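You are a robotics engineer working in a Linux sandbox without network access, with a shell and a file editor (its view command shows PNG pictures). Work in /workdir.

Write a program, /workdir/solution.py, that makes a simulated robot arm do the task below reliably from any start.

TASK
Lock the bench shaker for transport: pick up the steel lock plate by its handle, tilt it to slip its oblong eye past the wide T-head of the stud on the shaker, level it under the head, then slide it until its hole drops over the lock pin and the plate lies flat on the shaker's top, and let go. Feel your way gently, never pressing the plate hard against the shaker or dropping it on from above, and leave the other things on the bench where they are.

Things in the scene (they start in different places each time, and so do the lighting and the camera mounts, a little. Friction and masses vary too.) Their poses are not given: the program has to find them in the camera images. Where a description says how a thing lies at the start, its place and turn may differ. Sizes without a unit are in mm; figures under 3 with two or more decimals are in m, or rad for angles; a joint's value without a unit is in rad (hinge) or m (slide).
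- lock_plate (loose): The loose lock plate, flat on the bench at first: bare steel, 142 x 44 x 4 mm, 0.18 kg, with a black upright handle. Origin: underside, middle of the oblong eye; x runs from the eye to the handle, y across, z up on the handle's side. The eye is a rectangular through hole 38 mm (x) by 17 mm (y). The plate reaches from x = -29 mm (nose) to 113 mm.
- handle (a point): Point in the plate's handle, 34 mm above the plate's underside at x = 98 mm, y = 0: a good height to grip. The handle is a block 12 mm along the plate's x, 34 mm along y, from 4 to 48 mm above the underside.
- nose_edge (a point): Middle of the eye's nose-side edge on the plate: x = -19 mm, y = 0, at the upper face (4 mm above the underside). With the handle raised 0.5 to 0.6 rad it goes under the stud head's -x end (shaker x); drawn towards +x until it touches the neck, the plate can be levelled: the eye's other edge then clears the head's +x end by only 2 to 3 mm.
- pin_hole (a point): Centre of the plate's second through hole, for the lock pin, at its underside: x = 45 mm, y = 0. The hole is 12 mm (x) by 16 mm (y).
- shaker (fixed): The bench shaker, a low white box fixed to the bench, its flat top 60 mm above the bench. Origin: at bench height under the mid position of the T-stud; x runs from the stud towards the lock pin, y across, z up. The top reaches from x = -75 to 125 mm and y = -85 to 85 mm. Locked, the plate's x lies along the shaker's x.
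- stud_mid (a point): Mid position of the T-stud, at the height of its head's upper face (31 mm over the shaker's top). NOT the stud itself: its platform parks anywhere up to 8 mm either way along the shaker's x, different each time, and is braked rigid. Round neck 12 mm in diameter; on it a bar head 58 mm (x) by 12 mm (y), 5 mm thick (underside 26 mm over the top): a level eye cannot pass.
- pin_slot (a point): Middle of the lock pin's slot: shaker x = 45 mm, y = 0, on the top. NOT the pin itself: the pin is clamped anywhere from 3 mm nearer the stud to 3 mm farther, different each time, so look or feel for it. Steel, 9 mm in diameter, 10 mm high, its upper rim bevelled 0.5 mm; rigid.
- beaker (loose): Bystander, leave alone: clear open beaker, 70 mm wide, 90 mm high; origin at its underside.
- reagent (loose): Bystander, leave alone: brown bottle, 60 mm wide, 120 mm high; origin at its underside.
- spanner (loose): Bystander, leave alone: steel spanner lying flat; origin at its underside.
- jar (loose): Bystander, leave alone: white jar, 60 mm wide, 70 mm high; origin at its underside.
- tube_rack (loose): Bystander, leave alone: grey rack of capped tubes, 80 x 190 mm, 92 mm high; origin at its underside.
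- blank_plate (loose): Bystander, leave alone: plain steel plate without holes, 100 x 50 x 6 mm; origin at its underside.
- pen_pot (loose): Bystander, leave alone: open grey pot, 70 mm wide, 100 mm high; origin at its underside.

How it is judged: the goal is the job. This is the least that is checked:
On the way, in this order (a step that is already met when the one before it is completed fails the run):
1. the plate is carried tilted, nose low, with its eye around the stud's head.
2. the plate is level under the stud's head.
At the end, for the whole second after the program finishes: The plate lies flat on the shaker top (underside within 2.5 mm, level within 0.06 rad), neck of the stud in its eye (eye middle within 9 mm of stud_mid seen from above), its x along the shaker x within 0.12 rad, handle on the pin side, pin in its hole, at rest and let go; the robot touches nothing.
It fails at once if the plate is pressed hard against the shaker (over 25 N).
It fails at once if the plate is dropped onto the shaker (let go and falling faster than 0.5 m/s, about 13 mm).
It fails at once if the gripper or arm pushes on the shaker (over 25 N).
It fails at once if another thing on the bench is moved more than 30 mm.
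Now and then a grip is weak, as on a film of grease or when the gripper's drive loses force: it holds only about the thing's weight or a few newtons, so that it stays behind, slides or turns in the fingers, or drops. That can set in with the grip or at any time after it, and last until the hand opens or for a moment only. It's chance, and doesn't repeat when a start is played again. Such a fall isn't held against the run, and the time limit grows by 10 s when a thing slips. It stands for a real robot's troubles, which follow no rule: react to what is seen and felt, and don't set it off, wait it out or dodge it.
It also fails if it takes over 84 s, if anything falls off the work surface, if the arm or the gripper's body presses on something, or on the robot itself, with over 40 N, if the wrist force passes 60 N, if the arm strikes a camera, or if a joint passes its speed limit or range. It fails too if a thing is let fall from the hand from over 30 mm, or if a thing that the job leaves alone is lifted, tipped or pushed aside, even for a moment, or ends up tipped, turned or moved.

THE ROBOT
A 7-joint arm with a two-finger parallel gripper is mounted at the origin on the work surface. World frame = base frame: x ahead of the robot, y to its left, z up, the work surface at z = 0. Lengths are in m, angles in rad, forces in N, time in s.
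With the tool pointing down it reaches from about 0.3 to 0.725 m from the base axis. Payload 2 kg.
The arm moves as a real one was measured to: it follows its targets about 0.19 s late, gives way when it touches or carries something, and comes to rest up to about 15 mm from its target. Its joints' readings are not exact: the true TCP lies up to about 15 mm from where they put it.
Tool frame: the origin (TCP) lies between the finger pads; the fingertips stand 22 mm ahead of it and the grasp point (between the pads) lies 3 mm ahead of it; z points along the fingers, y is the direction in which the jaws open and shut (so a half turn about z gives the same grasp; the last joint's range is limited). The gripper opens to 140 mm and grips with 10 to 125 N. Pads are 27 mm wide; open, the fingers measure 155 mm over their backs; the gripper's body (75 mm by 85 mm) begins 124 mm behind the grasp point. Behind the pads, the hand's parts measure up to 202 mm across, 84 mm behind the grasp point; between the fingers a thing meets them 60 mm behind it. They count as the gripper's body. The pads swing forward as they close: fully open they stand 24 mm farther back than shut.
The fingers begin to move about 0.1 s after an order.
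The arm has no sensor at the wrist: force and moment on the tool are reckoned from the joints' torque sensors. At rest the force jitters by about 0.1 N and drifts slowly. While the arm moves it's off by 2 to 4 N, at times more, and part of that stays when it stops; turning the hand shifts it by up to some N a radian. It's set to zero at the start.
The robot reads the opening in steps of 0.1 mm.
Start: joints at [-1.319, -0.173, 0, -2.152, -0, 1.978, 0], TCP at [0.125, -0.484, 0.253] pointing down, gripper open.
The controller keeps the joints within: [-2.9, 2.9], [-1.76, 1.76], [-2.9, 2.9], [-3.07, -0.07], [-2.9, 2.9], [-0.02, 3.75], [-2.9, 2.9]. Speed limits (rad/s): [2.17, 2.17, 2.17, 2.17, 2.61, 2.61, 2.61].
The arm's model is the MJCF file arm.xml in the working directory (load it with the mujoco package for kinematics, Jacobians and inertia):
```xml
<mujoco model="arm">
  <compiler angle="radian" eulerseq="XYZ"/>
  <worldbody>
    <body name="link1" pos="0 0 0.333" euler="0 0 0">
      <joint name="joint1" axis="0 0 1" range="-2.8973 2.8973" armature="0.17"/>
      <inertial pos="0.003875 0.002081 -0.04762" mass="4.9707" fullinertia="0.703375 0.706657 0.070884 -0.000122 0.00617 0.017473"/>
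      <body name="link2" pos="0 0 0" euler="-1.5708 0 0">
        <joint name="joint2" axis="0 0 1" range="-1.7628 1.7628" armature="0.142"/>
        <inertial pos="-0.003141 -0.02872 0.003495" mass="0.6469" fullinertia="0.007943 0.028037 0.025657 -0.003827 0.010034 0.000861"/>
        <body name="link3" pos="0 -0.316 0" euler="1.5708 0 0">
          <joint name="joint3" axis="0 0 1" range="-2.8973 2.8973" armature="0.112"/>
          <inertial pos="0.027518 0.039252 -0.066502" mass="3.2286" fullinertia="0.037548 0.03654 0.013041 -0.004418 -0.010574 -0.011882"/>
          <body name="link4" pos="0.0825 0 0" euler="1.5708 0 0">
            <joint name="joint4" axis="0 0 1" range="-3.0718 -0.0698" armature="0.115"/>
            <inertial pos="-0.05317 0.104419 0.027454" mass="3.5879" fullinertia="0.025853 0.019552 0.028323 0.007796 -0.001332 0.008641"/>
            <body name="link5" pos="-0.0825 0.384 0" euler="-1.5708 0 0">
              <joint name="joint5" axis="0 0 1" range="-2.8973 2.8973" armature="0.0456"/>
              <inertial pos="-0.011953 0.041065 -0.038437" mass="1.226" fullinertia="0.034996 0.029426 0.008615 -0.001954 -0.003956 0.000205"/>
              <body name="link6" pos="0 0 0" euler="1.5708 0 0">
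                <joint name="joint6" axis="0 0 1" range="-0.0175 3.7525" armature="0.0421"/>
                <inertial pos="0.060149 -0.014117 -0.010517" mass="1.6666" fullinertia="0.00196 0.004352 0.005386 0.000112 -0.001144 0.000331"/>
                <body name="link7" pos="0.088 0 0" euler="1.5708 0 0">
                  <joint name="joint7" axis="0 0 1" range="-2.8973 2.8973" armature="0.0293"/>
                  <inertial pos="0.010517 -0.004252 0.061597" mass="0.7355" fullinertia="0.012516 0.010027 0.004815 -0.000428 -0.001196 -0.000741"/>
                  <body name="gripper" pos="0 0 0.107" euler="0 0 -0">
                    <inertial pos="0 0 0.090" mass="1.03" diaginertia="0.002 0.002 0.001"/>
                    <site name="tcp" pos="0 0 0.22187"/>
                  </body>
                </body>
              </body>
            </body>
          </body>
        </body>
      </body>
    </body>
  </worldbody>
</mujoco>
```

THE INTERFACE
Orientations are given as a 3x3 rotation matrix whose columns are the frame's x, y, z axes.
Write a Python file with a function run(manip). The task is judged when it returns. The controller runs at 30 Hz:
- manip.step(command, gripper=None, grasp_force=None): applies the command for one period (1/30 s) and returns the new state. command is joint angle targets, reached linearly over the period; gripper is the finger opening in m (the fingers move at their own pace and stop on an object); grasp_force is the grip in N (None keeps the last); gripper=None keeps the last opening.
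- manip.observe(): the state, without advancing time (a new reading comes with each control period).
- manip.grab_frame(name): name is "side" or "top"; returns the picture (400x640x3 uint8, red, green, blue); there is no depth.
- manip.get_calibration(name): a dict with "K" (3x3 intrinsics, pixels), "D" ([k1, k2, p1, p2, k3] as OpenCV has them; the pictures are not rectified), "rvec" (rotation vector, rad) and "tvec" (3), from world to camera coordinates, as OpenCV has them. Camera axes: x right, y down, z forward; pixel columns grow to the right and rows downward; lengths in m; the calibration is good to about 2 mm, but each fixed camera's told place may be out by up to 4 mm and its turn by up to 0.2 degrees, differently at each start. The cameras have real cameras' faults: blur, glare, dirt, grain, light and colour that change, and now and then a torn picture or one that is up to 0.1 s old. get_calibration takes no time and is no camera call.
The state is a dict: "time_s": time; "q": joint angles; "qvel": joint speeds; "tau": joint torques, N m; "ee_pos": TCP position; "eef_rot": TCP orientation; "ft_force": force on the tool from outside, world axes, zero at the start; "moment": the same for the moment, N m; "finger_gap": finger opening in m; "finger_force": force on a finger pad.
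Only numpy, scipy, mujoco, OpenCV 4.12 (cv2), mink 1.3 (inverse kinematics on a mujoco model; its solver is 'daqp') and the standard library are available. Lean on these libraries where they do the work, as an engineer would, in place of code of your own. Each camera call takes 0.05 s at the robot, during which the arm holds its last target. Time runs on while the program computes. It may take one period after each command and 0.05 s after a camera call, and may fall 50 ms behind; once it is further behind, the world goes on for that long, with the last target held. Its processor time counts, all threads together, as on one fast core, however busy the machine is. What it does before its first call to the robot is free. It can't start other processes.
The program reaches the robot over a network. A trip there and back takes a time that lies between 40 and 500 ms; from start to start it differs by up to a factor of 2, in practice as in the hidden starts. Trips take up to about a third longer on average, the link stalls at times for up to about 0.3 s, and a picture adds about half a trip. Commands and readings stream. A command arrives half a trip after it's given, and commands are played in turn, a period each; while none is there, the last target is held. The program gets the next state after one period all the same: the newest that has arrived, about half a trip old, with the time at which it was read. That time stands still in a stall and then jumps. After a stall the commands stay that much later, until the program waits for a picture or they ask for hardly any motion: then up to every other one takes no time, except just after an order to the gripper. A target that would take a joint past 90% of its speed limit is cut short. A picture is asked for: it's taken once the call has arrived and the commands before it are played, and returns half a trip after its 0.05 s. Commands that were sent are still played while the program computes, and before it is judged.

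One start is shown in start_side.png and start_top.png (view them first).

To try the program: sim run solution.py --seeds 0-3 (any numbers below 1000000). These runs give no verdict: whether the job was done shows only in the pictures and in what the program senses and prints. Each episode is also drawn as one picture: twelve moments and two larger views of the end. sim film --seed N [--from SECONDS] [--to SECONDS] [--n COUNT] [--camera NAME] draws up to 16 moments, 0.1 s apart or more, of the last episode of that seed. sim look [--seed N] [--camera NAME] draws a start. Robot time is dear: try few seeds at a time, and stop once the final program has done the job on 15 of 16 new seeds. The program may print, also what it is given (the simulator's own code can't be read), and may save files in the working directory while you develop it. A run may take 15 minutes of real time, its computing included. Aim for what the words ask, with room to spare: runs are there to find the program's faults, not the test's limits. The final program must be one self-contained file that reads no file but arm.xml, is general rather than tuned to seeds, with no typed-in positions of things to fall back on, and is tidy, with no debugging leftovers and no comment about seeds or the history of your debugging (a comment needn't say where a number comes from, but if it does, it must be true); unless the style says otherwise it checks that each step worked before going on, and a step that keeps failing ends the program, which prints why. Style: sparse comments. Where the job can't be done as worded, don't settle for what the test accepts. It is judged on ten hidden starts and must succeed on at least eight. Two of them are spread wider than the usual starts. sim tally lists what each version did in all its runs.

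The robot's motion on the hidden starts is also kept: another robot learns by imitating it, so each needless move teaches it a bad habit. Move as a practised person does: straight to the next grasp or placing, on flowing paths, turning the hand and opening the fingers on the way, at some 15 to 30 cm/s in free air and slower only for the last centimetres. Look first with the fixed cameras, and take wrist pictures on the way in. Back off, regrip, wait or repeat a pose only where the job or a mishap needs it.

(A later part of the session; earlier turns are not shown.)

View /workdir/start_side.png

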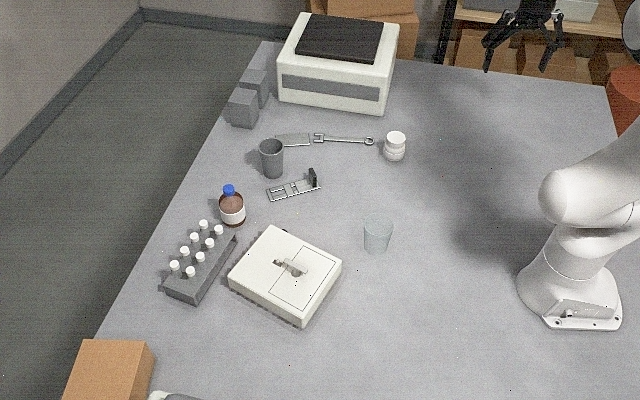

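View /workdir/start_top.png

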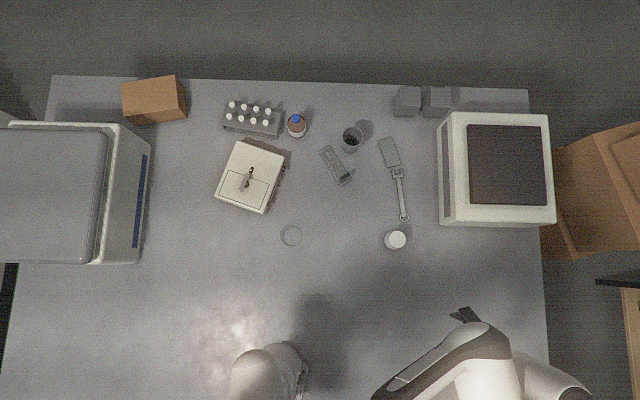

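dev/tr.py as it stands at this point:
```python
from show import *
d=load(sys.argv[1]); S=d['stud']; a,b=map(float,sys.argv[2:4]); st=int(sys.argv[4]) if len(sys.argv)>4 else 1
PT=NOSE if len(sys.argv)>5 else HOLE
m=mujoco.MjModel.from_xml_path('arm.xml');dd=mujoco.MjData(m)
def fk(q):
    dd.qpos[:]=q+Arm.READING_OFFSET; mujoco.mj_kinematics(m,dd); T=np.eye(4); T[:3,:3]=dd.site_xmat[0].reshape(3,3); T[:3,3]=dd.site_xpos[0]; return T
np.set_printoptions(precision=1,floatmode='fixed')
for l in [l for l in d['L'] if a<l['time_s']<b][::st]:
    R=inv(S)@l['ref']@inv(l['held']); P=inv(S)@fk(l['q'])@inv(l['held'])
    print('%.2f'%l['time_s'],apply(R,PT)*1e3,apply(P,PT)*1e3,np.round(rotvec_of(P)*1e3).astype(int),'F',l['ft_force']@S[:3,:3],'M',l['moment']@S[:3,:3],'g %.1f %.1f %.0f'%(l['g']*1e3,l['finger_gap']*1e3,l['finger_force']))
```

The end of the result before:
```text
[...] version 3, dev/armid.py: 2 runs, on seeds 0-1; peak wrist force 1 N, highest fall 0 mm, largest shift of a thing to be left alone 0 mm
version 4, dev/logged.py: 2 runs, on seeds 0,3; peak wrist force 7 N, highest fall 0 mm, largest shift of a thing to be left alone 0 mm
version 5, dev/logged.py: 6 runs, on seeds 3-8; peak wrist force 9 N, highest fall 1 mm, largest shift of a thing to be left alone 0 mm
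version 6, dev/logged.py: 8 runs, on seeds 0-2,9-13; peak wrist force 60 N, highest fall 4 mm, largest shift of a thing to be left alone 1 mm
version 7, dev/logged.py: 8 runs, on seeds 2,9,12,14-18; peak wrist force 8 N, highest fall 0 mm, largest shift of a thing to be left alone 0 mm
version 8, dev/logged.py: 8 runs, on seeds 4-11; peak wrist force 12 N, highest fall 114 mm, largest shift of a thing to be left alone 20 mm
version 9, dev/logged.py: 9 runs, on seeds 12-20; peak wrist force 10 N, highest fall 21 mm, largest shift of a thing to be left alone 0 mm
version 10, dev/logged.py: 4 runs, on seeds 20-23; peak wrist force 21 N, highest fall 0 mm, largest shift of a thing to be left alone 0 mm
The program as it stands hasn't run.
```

```bash
cd /workdir && python dev/tr.py 20 13.2 17 2 n; echo; python dev/tr.py 23 10.8 14 2 n
```

```bash
cd /workdir && python dev/tr.py 23 19.5 26.5 3 n | cut -d'F' -f1,2 | awk '{print $1, $(NF-3), $(NF-2), $(NF-1), $NF}'; cat dev/kin.py; cat dev/show.py
```

```text
13.85 [-38.5   4.2  45.9] [-37.9   4.5  46.1] [  -5 -563   -2] F [-1.7  1.3 -2.3] M [ 0.2  1.6 -0.0] g 0.0 8.3 98
13.92 [-38.5   4.0  45.9] [-37.9   4.5  46.1] [  -5 -563   -2] F [-1.8  1.4 -2.3] M [ 0.2  1.6 -0.0] g 0.0 8.3 98
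13.99 [-38.6   3.4  45.9] [-37.9   4.5  46.1] [  -5 -563   -2] F [-1.7  1.3 -2.3] M [ 0.2  1.6 -0.0] g 0.0 8.3 98
14.05 [-38.7   2.4  45.9] [-37.9   4.5  46.1] [  -5 -563   -2] F [-1.8  1.3 -2.3] M [ 0.2  1.5 -0.0] g 0.0 8.3 98
14.12 [-38.9   1.3  45.7] [-38.0   4.4  46.0] [  -5 -563   -2] F [-1.7  1.5 -2.3] M [0.2 1.5 0.0] g 0.0 8.3 98
14.18 [-38.9   0.5  45.0] [-38.1   3.9  45.9] [  -5 -562   -2] F [-1.6  1.6 -2.4] M [ 0.2  1.5 -0.0] g 0.0 8.3 98
14.26 [-39.0   0.1  43.8] [-38.6   2.8  45.8] [  -4 -561   -2] F [-1.6  1.8 -2.2] M [ 0.2  1.5 -0.0] g 0.0 8.3 98
14.32 [-39.0  -0.0  41.8] [-39.0   1.7  45.7] [  -3 -560   -1] F [-1.3  2.0 -2.3] M [ 0.2  1.5 -0.1] g 0.0 8.3 98
14.38 [-39.0  -0.0  39.2] [-39.2   0.8  45.4] [  -1 -559    0] F [-1.5  2.2 -1.5] M [ 0.2  1.5 -0.1] g 0.0 8.3 98
14.45 [-39.0  -0.0  36.0] [-39.4  -0.2  44.7] [   0 -559    0] F [-1.2  2.1 -1.5] M [ 0.2  1.5 -0.1] g 0.0 8.3 98
14.53 [-39.0  -0.0  32.4] [-39.7  -0.5  42.9] [   1 -559   -1] F [-1.2  1.9 -1.6] M [ 0.2  1.5 -0.1] g 0.0 8.3 98
14.55 [-39.0  -0.0  28.9] [-39.8  -0.6  42.1] [   1 -558    0] F [-1.2  1.9 -1.5] M [ 0.2  1.5 -0.1] g 0.0 8.3 98
14.66 [-39.0  -0.0  25.7] [-39.7  -0.8  37.1] [   1 -558    1] F [-1.2  1.5 -1.0] M [ 0.2  1.5 -0.1] g 0.0 8.3 98
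14.72 [-39.0  -0.0  23.1] [-39.6  -0.8  33.8] [   0 -558    1] F [-0.7  1.7 -1.2] M [ 0.2  1.5 -0.1] g 0.0 8.3 98
14.78 [-38.9   0.0  21.1] [-39.6  -0.6  30.0] [   0 -558    0] F [-0.6  2.0 -1.3] M [ 0.2  1.5 -0.1] g 0.0 8.3 98
14.86 [-38.4  -0.0  19.8] [-39.2  -0.4  27.0] [   1 -558    0] F [-4.7  1.4  5.2] M [ 0.1  2.1 -0.1] g 0.0 8.3 99
14.92 [-37.2  -0.0  19.2] [-38.7  -0.4  26.5] [   0 -560    0] F [-7.3  1.3  7.1] M [ 0.3  2.9 -0.0] g 0.0 8.3 99
14.98 [-35.2  -0.0  19.0] [-38.6  -0.2  26.3] [  -2 -562    0] F [-7.3  0.8  8.4] M [-0.0  2.7 -0.1] g 0.0 8.3 99
15.05 [-32.3  -0.0  19.0] [-38.5  -0.2  26.2] [  -3 -564    1] F [-7.7  0.8  9.1] M [-0.0  2.9 -0.1] g 0.0 8.3 99
15.12 [-28.9   0.0  19.0] [-38.4  -0.2  26.1] [  -4 -565    2] F [-8.3  0.6  9.3] M [ 0.0  3.1 -0.1] g 0.0 8.3 99
15.19 [-25.0  -0.0  19.0] [-38.3  -0.2  26.2] [  -5 -566    2] F [-9.2  0.8  8.3] M [ 0.1  3.6 -0.0] g 0.0 8.3 99
15.25 [-21.3  -0.0  19.0] [-37.9  -0.1  26.4] [  -5 -566    2] F [-9.8  1.0  8.4] M [0.2 3.7 0.0] g 0.0 8.3 99
15.32 [-17.8  -0.0  19.0] [-36.5   0.2  26.8] [  -4 -567    2] F [-11.0   1.0   9.4] M [0.2 3.9 0.0] g 0.0 8.3 98
15.38 [-14.7  -0.0  19.0] [-34.1   0.6  27.5] [  -4 -569    3] F [-12.6   1.2  11.5] M [0.3 4.4 0.1] g 0.0 8.3 98
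15.45 [-12.1  -0.0  19.0] [-31.0   1.3  28.6] [  -3 -570    2] F [-14.2   1.2  12.9] M [0.2 4.8 0.1] g 0.0 8.3 98
15.52 [-10.2  -0.0  19.0] [-29.2   1.8  27.9] [  -2 -568    1] F [-8.3  3.3 -1.1] M [0.8 4.2 0.2] g 0.0 8.3 99
15.58 [-8.9 -0.0 19.0] [-27.2   2.5  24.2] [   1 -562    1] F [-2.7  2.1 -1.6] M [0.5 1.9 0.1] g 0.0 8.3 98
15.65 [-8.4 -0.0 19.0] [-22.1   2.8  21.9] [   3 -561    0] F [-1.9  2.5 -1.6] M [0.5 1.7 0.1] g 0.0 8.3 98
15.72 [-8.5  0.0 19.0] [-16.1   2.8  20.2] [   4 -561   -1] F [-0.9  2.9 -1.1] M [0.6 1.6 0.0] g 0.0 8.3 98
15.79 [-9.9  0.4 19.3] [-11.9   2.8  19.3] [   5 -561   -1] F [ 0.3  2.8 -0.5] M [0.6 1.5 0.0] g 0.0 8.3 98
15.86 [-13.4   1.3  19.9] [-9.2  2.8 18.7] [   5 -560   -2] F [-0.0  2.4 -0.3] M [0.5 1.5 0.0] g 0.0 8.3 98
15.93 [-17.2   2.2  20.6] [-8.0  2.9 18.4] [   5 -560   -2] F [-0.7  2.1  0.3] M [0.5 1.8 0.0] g 0.0 8.3 98
15.98 [-19.1   2.7  21.0] [-8.0  2.8 18.2] [   5 -560   -1] F [-0.9  2.0 -0.2] M [0.5 1.8 0.1] g 0.0 8.3 98
16.05 [-19.4   2.8  21.1] [-8.0  2.9 18.2] [   5 -560   -1] F [-0.1  2.1 -0.2] M [0.5 1.7 0.0] g 0.0 8.3 98
16.12 [-19.4   2.8  21.1] [-9.9  2.9 18.7] [   5 -560   -1] F [ 1.6  1.4 -0.7] M [ 0.2  1.3 -0.1] g 0.0 8.3 98
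16.18 [-19.4   2.8  21.1] [-13.5   3.0  19.3] [   5 -560   -1] F [ 0.4  1.8 -1.0] M [ 0.2  1.4 -0.1] g 0.0 8.3 98
16.25 [-19.4   2.8  21.1] [-17.2   2.9  20.1] [   5 -560   -1] F [-0.2  1.8 -1.3] M [ 0.3  1.5 -0.1] g 0.0 8.3 98
16.32 [-19.4   2.8  21.1] [-18.6   2.9  20.5] [   4 -560   -1] F [ 0.4  1.7 -1.6] M [ 0.3  1.4 -0.1] g 0.0 8.3 98
16.38 [-19.4   2.7  21.1] [-18.7   3.0  20.8] [   4 -560   -1] F [ 0.9  1.5 -1.7] M [ 0.2  1.3 -0.1] g 0.0 8.3 98
16.46 [-19.4   2.2  21.0] [-18.9   3.0  21.0] [   4 -560   -1] F [ 0.8  1.4 -1.7] M [ 0.2  1.3 -0.1] g 0.0 8.3 98
16.52 [-19.7   1.6  21.0] [-19.0   3.0  21.1] [   4 -560   -1] F [ 0.7  1.3 -1.5] M [ 0.2  1.3 -0.1] g 0.0 8.3 98
16.58 [-20.4   0.9  21.0] [-19.1   3.0  21.1] [   4 -560   -1] F [ 0.7  1.2 -1.5] M [ 0.2  1.3 -0.1] g 0.0 8.3 98
16.66 [-21.5   0.3  21.0] [-19.1   2.9  21.2] [   4 -561   -1] F [ 0.7  1.4 -1.5] M [ 0.3  1.3 -0.1] g 0.0 8.3 98
16.72 [-23.2   0.0  21.0] [-19.2   2.9  21.2] [   4 -560   -1] F [ 1.0  1.5 -1.5] M [ 0.3  1.3 -0.1] g 0.0 8.3 98
16.78 [-25.4  -0.0  21.0] [-19.6   2.8  21.2] [   3 -560   -1] F [ 1.2  1.9 -1.7] M [ 0.4  1.3 -0.0] g 0.0 8.3 98
16.85 [-27.9  -0.0  21.0] [-20.3   2.7  21.3] [   3 -560    0] F [ 1.1  2.6 -1.9] M [0.7 1.2 0.1] g 0.0 8.3 98
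16.92 [-30.5  -0.0  21.0] [-21.5   2.5  21.5] [   3 -561    0] F [ 1.3  2.7 -1.8] M [0.8 1.2 0.1] g 0.0 8.3 98
16.98 [-33.0  -0.0  21.0] [-23.1   2.6  21.7] [   4 -561   -1] F [ 1.5  2.1 -1.7] M [0.6 1.2 0.1] g 0.0 8.3 98

11.54 [-38.5  -6.7  45.2] [-37.6  -6.7  45.1] [   1 -562   -5] F [-10.3  -2.1  -4.9] M [-0.3  1.5  0.5] g 0.0 8.2 98
11.61 [-38.5  -6.4  45.2] [-37.6  -6.7  45.1] [   1 -562   -5] F [-10.3  -2.1  -4.9] M [-0.3  1.5  0.5] g 0.0 8.2 98
11.68 [-38.6  -5.4  45.2] [-37.6  -6.7  45.1] [   1 -562   -5] F [-10.3  -2.1  -4.9] M [-0.3  1.5  0.5] g 0.0 8.2 98
11.74 [-38.7  -3.8  45.2] [-37.6  -6.7  45.1] [   1 -562   -5] F [-10.2  -2.1  -4.9] M [-0.3  1.5  0.5] g 0.0 8.2 98
11.81 [-38.9  -2.1  45.0] [-37.7  -6.7  45.1] [   1 -562   -5] F [-10.0  -2.2  -4.9] M [-0.3  1.5  0.5] g 0.0 8.2 98
11.88 [-38.9  -0.7  44.4] [-37.9  -6.3  45.1] [   1 -562   -4] F [-10.2  -2.5  -4.9] M [-0.3  1.6  0.5] g 0.0 8.2 98
11.94 [-39.0  -0.1  43.1] [-38.1  -5.2  45.3] [   1 -562   -3] F [-10.5  -2.7  -4.8] M [-0.3  1.6  0.5] g 0.0 8.2 98
12.01 [-39.0  -0.0  41.2] [-38.3  -3.4  45.4] [   1 -561   -2] F [-10.1  -2.9  -4.7] M [-0.3  1.5  0.6] g 0.0 8.2 98
12.07 [-39.0  -0.0  38.6] [-38.4  -1.6  45.2] [   1 -561   -1] F [-9.8 -2.2 -4.4] M [-0.3  1.5  0.6] g 0.0 8.2 98
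12.14 [-39.0  -0.0  35.5] [-38.8  -0.3  44.1] [   1 -560   -1] F [-10.4  -2.0  -4.2] M [-0.2  1.6  0.6] g 0.0 8.2 98
12.21 [-39.0  -0.0  32.1] [-39.0  -0.4  42.3] [  -1 -559   -1] F [-10.3  -2.5  -4.4] M [-0.3  1.5  0.5] g 0.0 8.2 98
12.28 [-39.0  -0.0  28.7] [-38.8  -0.0  40.1] [  -2 -559   -1] F [-10.6  -2.6  -4.7] M [-0.3  1.5  0.6] g 0.0 8.2 98
12.34 [-39.0  -0.0  25.5] [-38.6   0.8  37.2] [  -1 -560    0] F [-10.6  -2.1  -4.5] M [-0.2  1.5  0.5] g 0.0 8.2 98
12.41 [-39.0  -0.0  23.0] [-38.6   1.3  33.5] [   0 -561    0] F [-10.2  -1.5  -4.9] M [-0.2  1.5  0.4] g 0.0 8.2 98
12.47 [-38.9   0.0  21.0] [-38.6   1.1  29.5] [   0 -560    0] F [-9.9 -1.8 -5.2] M [-0.3  1.5  0.5] g 0.0 8.2 98
12.54 [-38.4  -0.0  19.8] [-38.5   1.2  26.5] [   1 -561    0] F [-13.3  -2.3   1.2] M [-0.6  1.9  0.3] g 0.0 8.3 99
12.61 [-37.2  -0.0  19.2] [-38.3   1.2  26.1] [   1 -562    1] F [-15.3  -2.7   2.6] M [-0.8  2.6  0.2] g 0.0 8.3 99
12.68 [-35.2  -0.0  19.0] [-38.2   1.3  26.0] [   1 -564    1] F [-15.8  -2.8   3.1] M [-0.8  2.7  0.2] g 0.0 8.3 99
12.74 [-32.3  -0.0  19.0] [-38.1   1.2  25.9] [   1 -564    1] F [-16.4  -2.7   3.0] M [-0.8  2.9  0.2] g 0.0 8.2 99
12.81 [-28.9  -0.0  19.0] [-38.1   1.2  25.9] [   1 -564    1] F [-16.4  -2.7   2.9] M [-0.8  2.9  0.2] g 0.0 8.2 99
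12.88 [-25.0  -0.0  19.0] [-38.0   1.3  26.1] [   1 -565    1] F [-16.5  -2.3   1.7] M [-0.6  3.0  0.2] g 0.0 8.2 99
12.94 [-21.3  -0.0  19.0] [-36.9   1.8  26.7] [   2 -566    1] F [-17.7  -2.0   2.1] M [-0.5  3.2  0.2] g 0.0 8.2 99
13.01 [-17.8  -0.0  19.0] [-35.0   2.5  27.5] [   3 -566    1] F [-18.7  -2.3   3.6] M [-0.6  3.5  0.2] g 0.0 8.2 99
13.07 [-14.7  -0.0  19.0] [-32.8   3.4  28.5] [   4 -565    1] F [-19.9  -2.2   4.2] M [-0.6  3.6  0.2] g 0.0 8.2 98
13.14 [-12.1  -0.0  19.0] [-30.2   4.3  29.8] [   6 -564    1] F [-20.7  -1.9   5.5] M [-0.6  3.9  0.2] g 0.0 8.2 98
13.21 [-9.9 -0.0 19.0] [-27.6   5.2  31.1] [   8 -564    0] F [-21.2  -1.9   6.6] M [-0.6  4.1  0.2] g 0.0 8.2 98
13.28 [-7.9 -0.0 19.0] [-26.5   5.6  31.2] [   8 -562    0] F [-22.9  -2.6   7.2] M [-0.8  5.0  0.2] g 0.0 8.2 98
13.34 [-6.2  0.0 19.0] [-26.2   5.7  31.0] [   9 -559    1] F [-24.5  -3.2   8.4] M [-1.0  5.5  0.2] g 0.0 8.2 98
13.41 [-4.9  0.0 19.0] [-26.0   5.5  30.9] [   8 -559    3] F [-25.8  -3.2   8.7] M [-0.9  5.8  0.3] g 0.0 8.2 98
13.47 [-4.3  0.0 19.0] [-25.9   5.5  30.8] [   8 -559    4] F [-26.6  -3.3   8.6] M [-0.8  6.0  0.3] g 0.0 8.2 98
13.54 [-4.1  0.0 19.0] [-25.8   5.5  30.7] [   7 -559    5] F [-27.2  -3.3   8.9] M [-0.9  6.3  0.3] g 0.0 8.2 99
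13.61 [-5.1  0.2 19.5] [-25.7   5.4  30.7] [   7 -559    5] F [-27.5  -3.1   9.0] M [-0.8  6.3  0.2] g 0.0 8.2 99
13.68 [-10.0   1.5  22.2] [-25.7   5.4  30.7] [   7 -559    5] F [-27.4  -3.1   8.9] M [-0.8  6.3  0.3] g 0.0 8.2 99
13.74 [-18.0   3.5  26.5] [-25.7   5.5  30.7] [   7 -559    5] F [-27.3  -3.2   8.9] M [-0.8  6.3  0.3] g 0.0 8.2 99
13.81 [-24.0   5.0  29.8] [-25.7   5.5  30.7] [   7 -559    6] F [-26.4  -3.9   9.0] M [-1.0  6.0  0.2] g 0.0 8.2 99
13.88 [-25.7   5.5  30.7] [-26.6   6.3  31.5] [   7 -560    8] F [-20.8  -5.6   4.9] M [-1.6  4.6  0.2] g 0.0 8.2 99
13.94 [-25.8   5.5  30.7] [-29.3   5.9  33.6] [   6 -561   10] F [-12.1  -3.3  -4.7] M [-0.5  1.8  0.7] g 0.0 8.2 99
```

```text
19.51 g 0.0 8.2 99
19.61 g 0.0 8.2 99
19.71 g 0.0 8.2 99
19.81 g 0.0 8.2 99
19.91 g 0.0 8.2 99
20.01 g 15.6 8.2 99
20.11 g 20.9 8.2 99
20.21 g 26.2 12.0 6
20.31 g 31.6 18.8 0
20.41 g 36.0 24.2 0
20.51 g 36.0 29.4 0
20.61 g 36.0 34.8 0
20.71 g 36.0 36.0 0
20.81 g 36.0 36.0 0
20.91 g 28.0 36.0 0
21.01 g 20.0 36.0 0
21.11 g 12.0 31.3 0
21.21 g 4.0 23.3 0
21.31 g 0.0 15.2 0
21.41 g 0.0 9.4 68
21.51 g 0.0 8.3 98
21.61 g 0.0 8.3 98
21.71 g 0.0 11.8 6
21.81 g 0.0 11.8 5
21.91 g 0.0 11.8 5
22.01 g 0.0 11.8 3
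22.11 g 0.0 11.7 4
22.21 g 0.0 11.7 5
22.31 g 0.0 11.7 5
22.41 g 0.0 11.7 5
22.51 g 0.0 11.7 6
22.61 g 0.0 11.7 6
22.71 g 0.0 11.8 6
22.81 g 0.0 11.8 5
22.91 g 0.0 11.8 5
23.01 g 0.0 11.8 5
23.11 g 0.0 11.8 5
23.21 g 15.6 11.8 5
23.31 g 20.9 11.8 5
23.41 g 26.2 13.4 0
23.51 g 31.6 18.8 0
23.61 g 36.0 24.2 0
23.71 g 36.0 29.4 0
23.81 g 36.0 34.8 0
23.91 g 36.0 36.0 0
24.01 g 36.0 36.0 0
24.11 g 28.0 36.0 0
24.21 g 20.0 36.0 0
24.31 g 12.0 31.3 0
24.41 g 4.0 23.3 0
24.51 g 0.0 15.2 0
24.61 g 0.0 9.4 67
24.71 g 0.0 8.2 98
24.81 g 0.0 8.2 98
24.91 g 0.0 11.6 10
25.01 g 0.0 11.7 9
25.11 g 0.0 11.7 8
25.21 g 0.0 11.7 6
25.31 g 0.0 11.4 8
25.41 g 0.0 11.3 9
25.51 g 0.0 11.3 9
25.61 g 0.0 11.3 9
25.71 g 0.0 11.3 10
25.81 g 0.0 11.3 11
25.91 g 0.0 11.3 13
26.01 g 0.0 11.6 9
26.11 g 0.0 11.7 9
26.21 g 0.0 11.7 9
26.31 g 0.0 11.7 9
26.41 g 15.6 11.7 9
import sys; sys.path.insert(0,'.')
from solution import *
from multiprocessing import Pool
np.set_printoptions(precision=2,suppress=True,linewidth=170)
class Fake:
    def __init__(s): s.s=dict(q=np.array([-1.319,-.173,0,-2.152,0,1.978,0]),qvel=np.zeros(7),time_s=0,finger_gap=.008,finger_force=100,ft_force=np.zeros(3)); s.L=[]
    def observe(s): return s.s
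    def get_calibration(s,n): return dict(K=np.eye(3),D=np.zeros(5),rvec=np.zeros(3),tvec=np.zeros(3))
    def step(s,c,g,f):
        a=s.job.arm; s.s=dict(s.s,q=a.q-a.READING_OFFSET,time_s=s.s['time_s']+DT)
        E=inv(a.target)@a.config.get_transform_frame_to_world('tcp','site').as_matrix()
        s.L.append(np.r_[a.q,norm(E[:3,3])*1e3,norm(rotvec_of(E))*1e3]); return s.s
def one(n):
    r=np.random.default_rng(n); f=Fake(); j=Job(f); f.job=j
    S=(r.uniform(.46,.61),r.uniform(.06,.24),r.uniform(-.65,.6)); j.stud=pose((*S[:2],.06),S[2]*UP); j.tall_things=[]
    rad,az=r.uniform(.36,.76),r.uniform(-.75,-.1); P=pose((rad*np.cos(az),rad*np.sin(az),0),r.uniform(-np.pi,np.pi)*UP)@pose((-.098,0,0))
    j.threading="free"; j.approach(P); n0=len(f.L); j.holding=True; j.travel(j.hand_for(NOSE,HOVER,TILT)); j.hold(.3); n1=len(f.L)
    j.steer(NOSE,np.array([-.039,0,.019]),TILT,[(0,1)]*4); j.steer(NOSE,CORNER+PRESS,TILT,[(0,1.2)]*4); j.steer(NOSE,CORNER+PRESS,0,[(0,2.2)]*4)
    L=np.array(f.L); v=abs(np.diff(L[:,:7],axis=0))*30
    return np.r_[n,S,L[n0-1,[2,6]],L[n1:,6].max(),L[n1:,4].min(),L[n1:,5].max(),abs(L[n1:,2]).max(),(v/[2.17,2.17,2.17,2.17,2.61,2.61,2.61]).max(),v[n1:].max(),L[n0-1,7:],L[n1:,7:].max(0),L[:,7].max(),n1/30,np.arccos(-j.held[2,2])]
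R=np.array(Pool(4).map(one,range(400)))
print('n Sx Sy Syaw q3pick q7pick q7max q5min q6max q3max vrel vins pickerr(2) inserr(2) maxerr T')
print(np.median(R,0)); print(R.max(0))
R[:,4]=abs(R[:,4])
print(np.unique(R[:,-1].round(2),return_counts=True))
for c in(4,10,13,18): print(R[np.argsort(-R[:,c])[:5]])
from common import *
import sys; sys.path.insert(0,'.')
from solution import *
np.set_printoptions(precision=3,suppress=True,linewidth=160)
def load(k):
    k=int(k); k={v:a for a,v in SEED.items()}.get(k,k); return pickle.load(open('data/run_%d.pkl'%k,'rb'))
def setup(d):
    cams={c:Camera(d['cal'][c]) for c in d['cal']}; sc={c:merge([f['img'] for f in d['F'][:6] if f['name']==c]) for c in cams}
    S,sl=locate_stud(cams,sc); return cams,sc,S
def tcp(s):
    T=np.eye(4);T[:3,:3]=s['eef_rot'];T[:3,3]=s['ee_pos'];return T
def crop(img,cam,S,Ts=(),z=4,r=(60,45)):
    c=cam.project(apply(S,[.03,0,.05])).astype(int)-r; im=cv2.resize(img[c[1]:c[1]+2*r[1],c[0]:c[0]+2*r[0],::-1],None,fx=z,fy=z,interpolation=cv2.INTER_CUBIC)
    for T,col in zip(Ts,[(0,0,255),(0,200,0)]):
        for o in PLATE_LINES: cv2.polylines(im,[(((cam.project(apply(T,o+4*MM*UP))-c+.5)*z-.5)*16).astype('i4')],True,col,1,8,4)
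    return im
def plots(d,t0=0):
    L=d['L']; A=lambda k:np.array([l[k] for l in L]); t=A('time_s'); S=d['stud']; n=len(L)
    def nose(T,l): 
        if l['held'] is None: return [np.nan]*6
        P=inv(S)@T@inv(l['held']); return np.r_[apply(P,NOSE)*1e3,rotvec_of(P)]
    a=np.array([nose(l['ref'],l) for l in L]); b=np.array([nose(tcp(l),l) for l in L]); k=t>t0
    lag=round(L[-1]['lag']); ii=np.maximum(np.arange(n)-lag+1,0)
    plot([('nose x,y,z ref/meas',t[k],np.c_[a[:,:3],b[:,:3]].clip(-50,60)[k]),('nose err',t[k],(b-a[ii])[k,:3].clip(-10,10)),('rot err',t[k],(b-a[ii])[k,3:].clip(-.03,.03)),('qerr',t[k],(A('qref')[ii]-A('q'))[k].clip(-.02,.02)),('F',t[k],(A('ft_force')@S[:3,:3])[k]),('M',t[k],(A('moment')@S[:3,:3])[k]),('gap/ff',t[k],np.c_[A('finger_gap')*1e3,A('finger_force')][k])],'/tmp/b.png')
if __name__=='__main__':
    ims=[]
    for k in sys.argv[1:]:
        d=load(k); cams,sc,S=setup(d)
        for f in d['F'][6:]:
            nxt=d['L'][min(f['i'],len(d['L'])-1)]['held']
            ims.append(crop(f['img'],cams[f['name']],S,[tcp(f['s'])@inv(nxt)] if nxt is not None else []))
    cv2.imwrite('/tmp/a.png',grid(ims,4)); plots(d)
```

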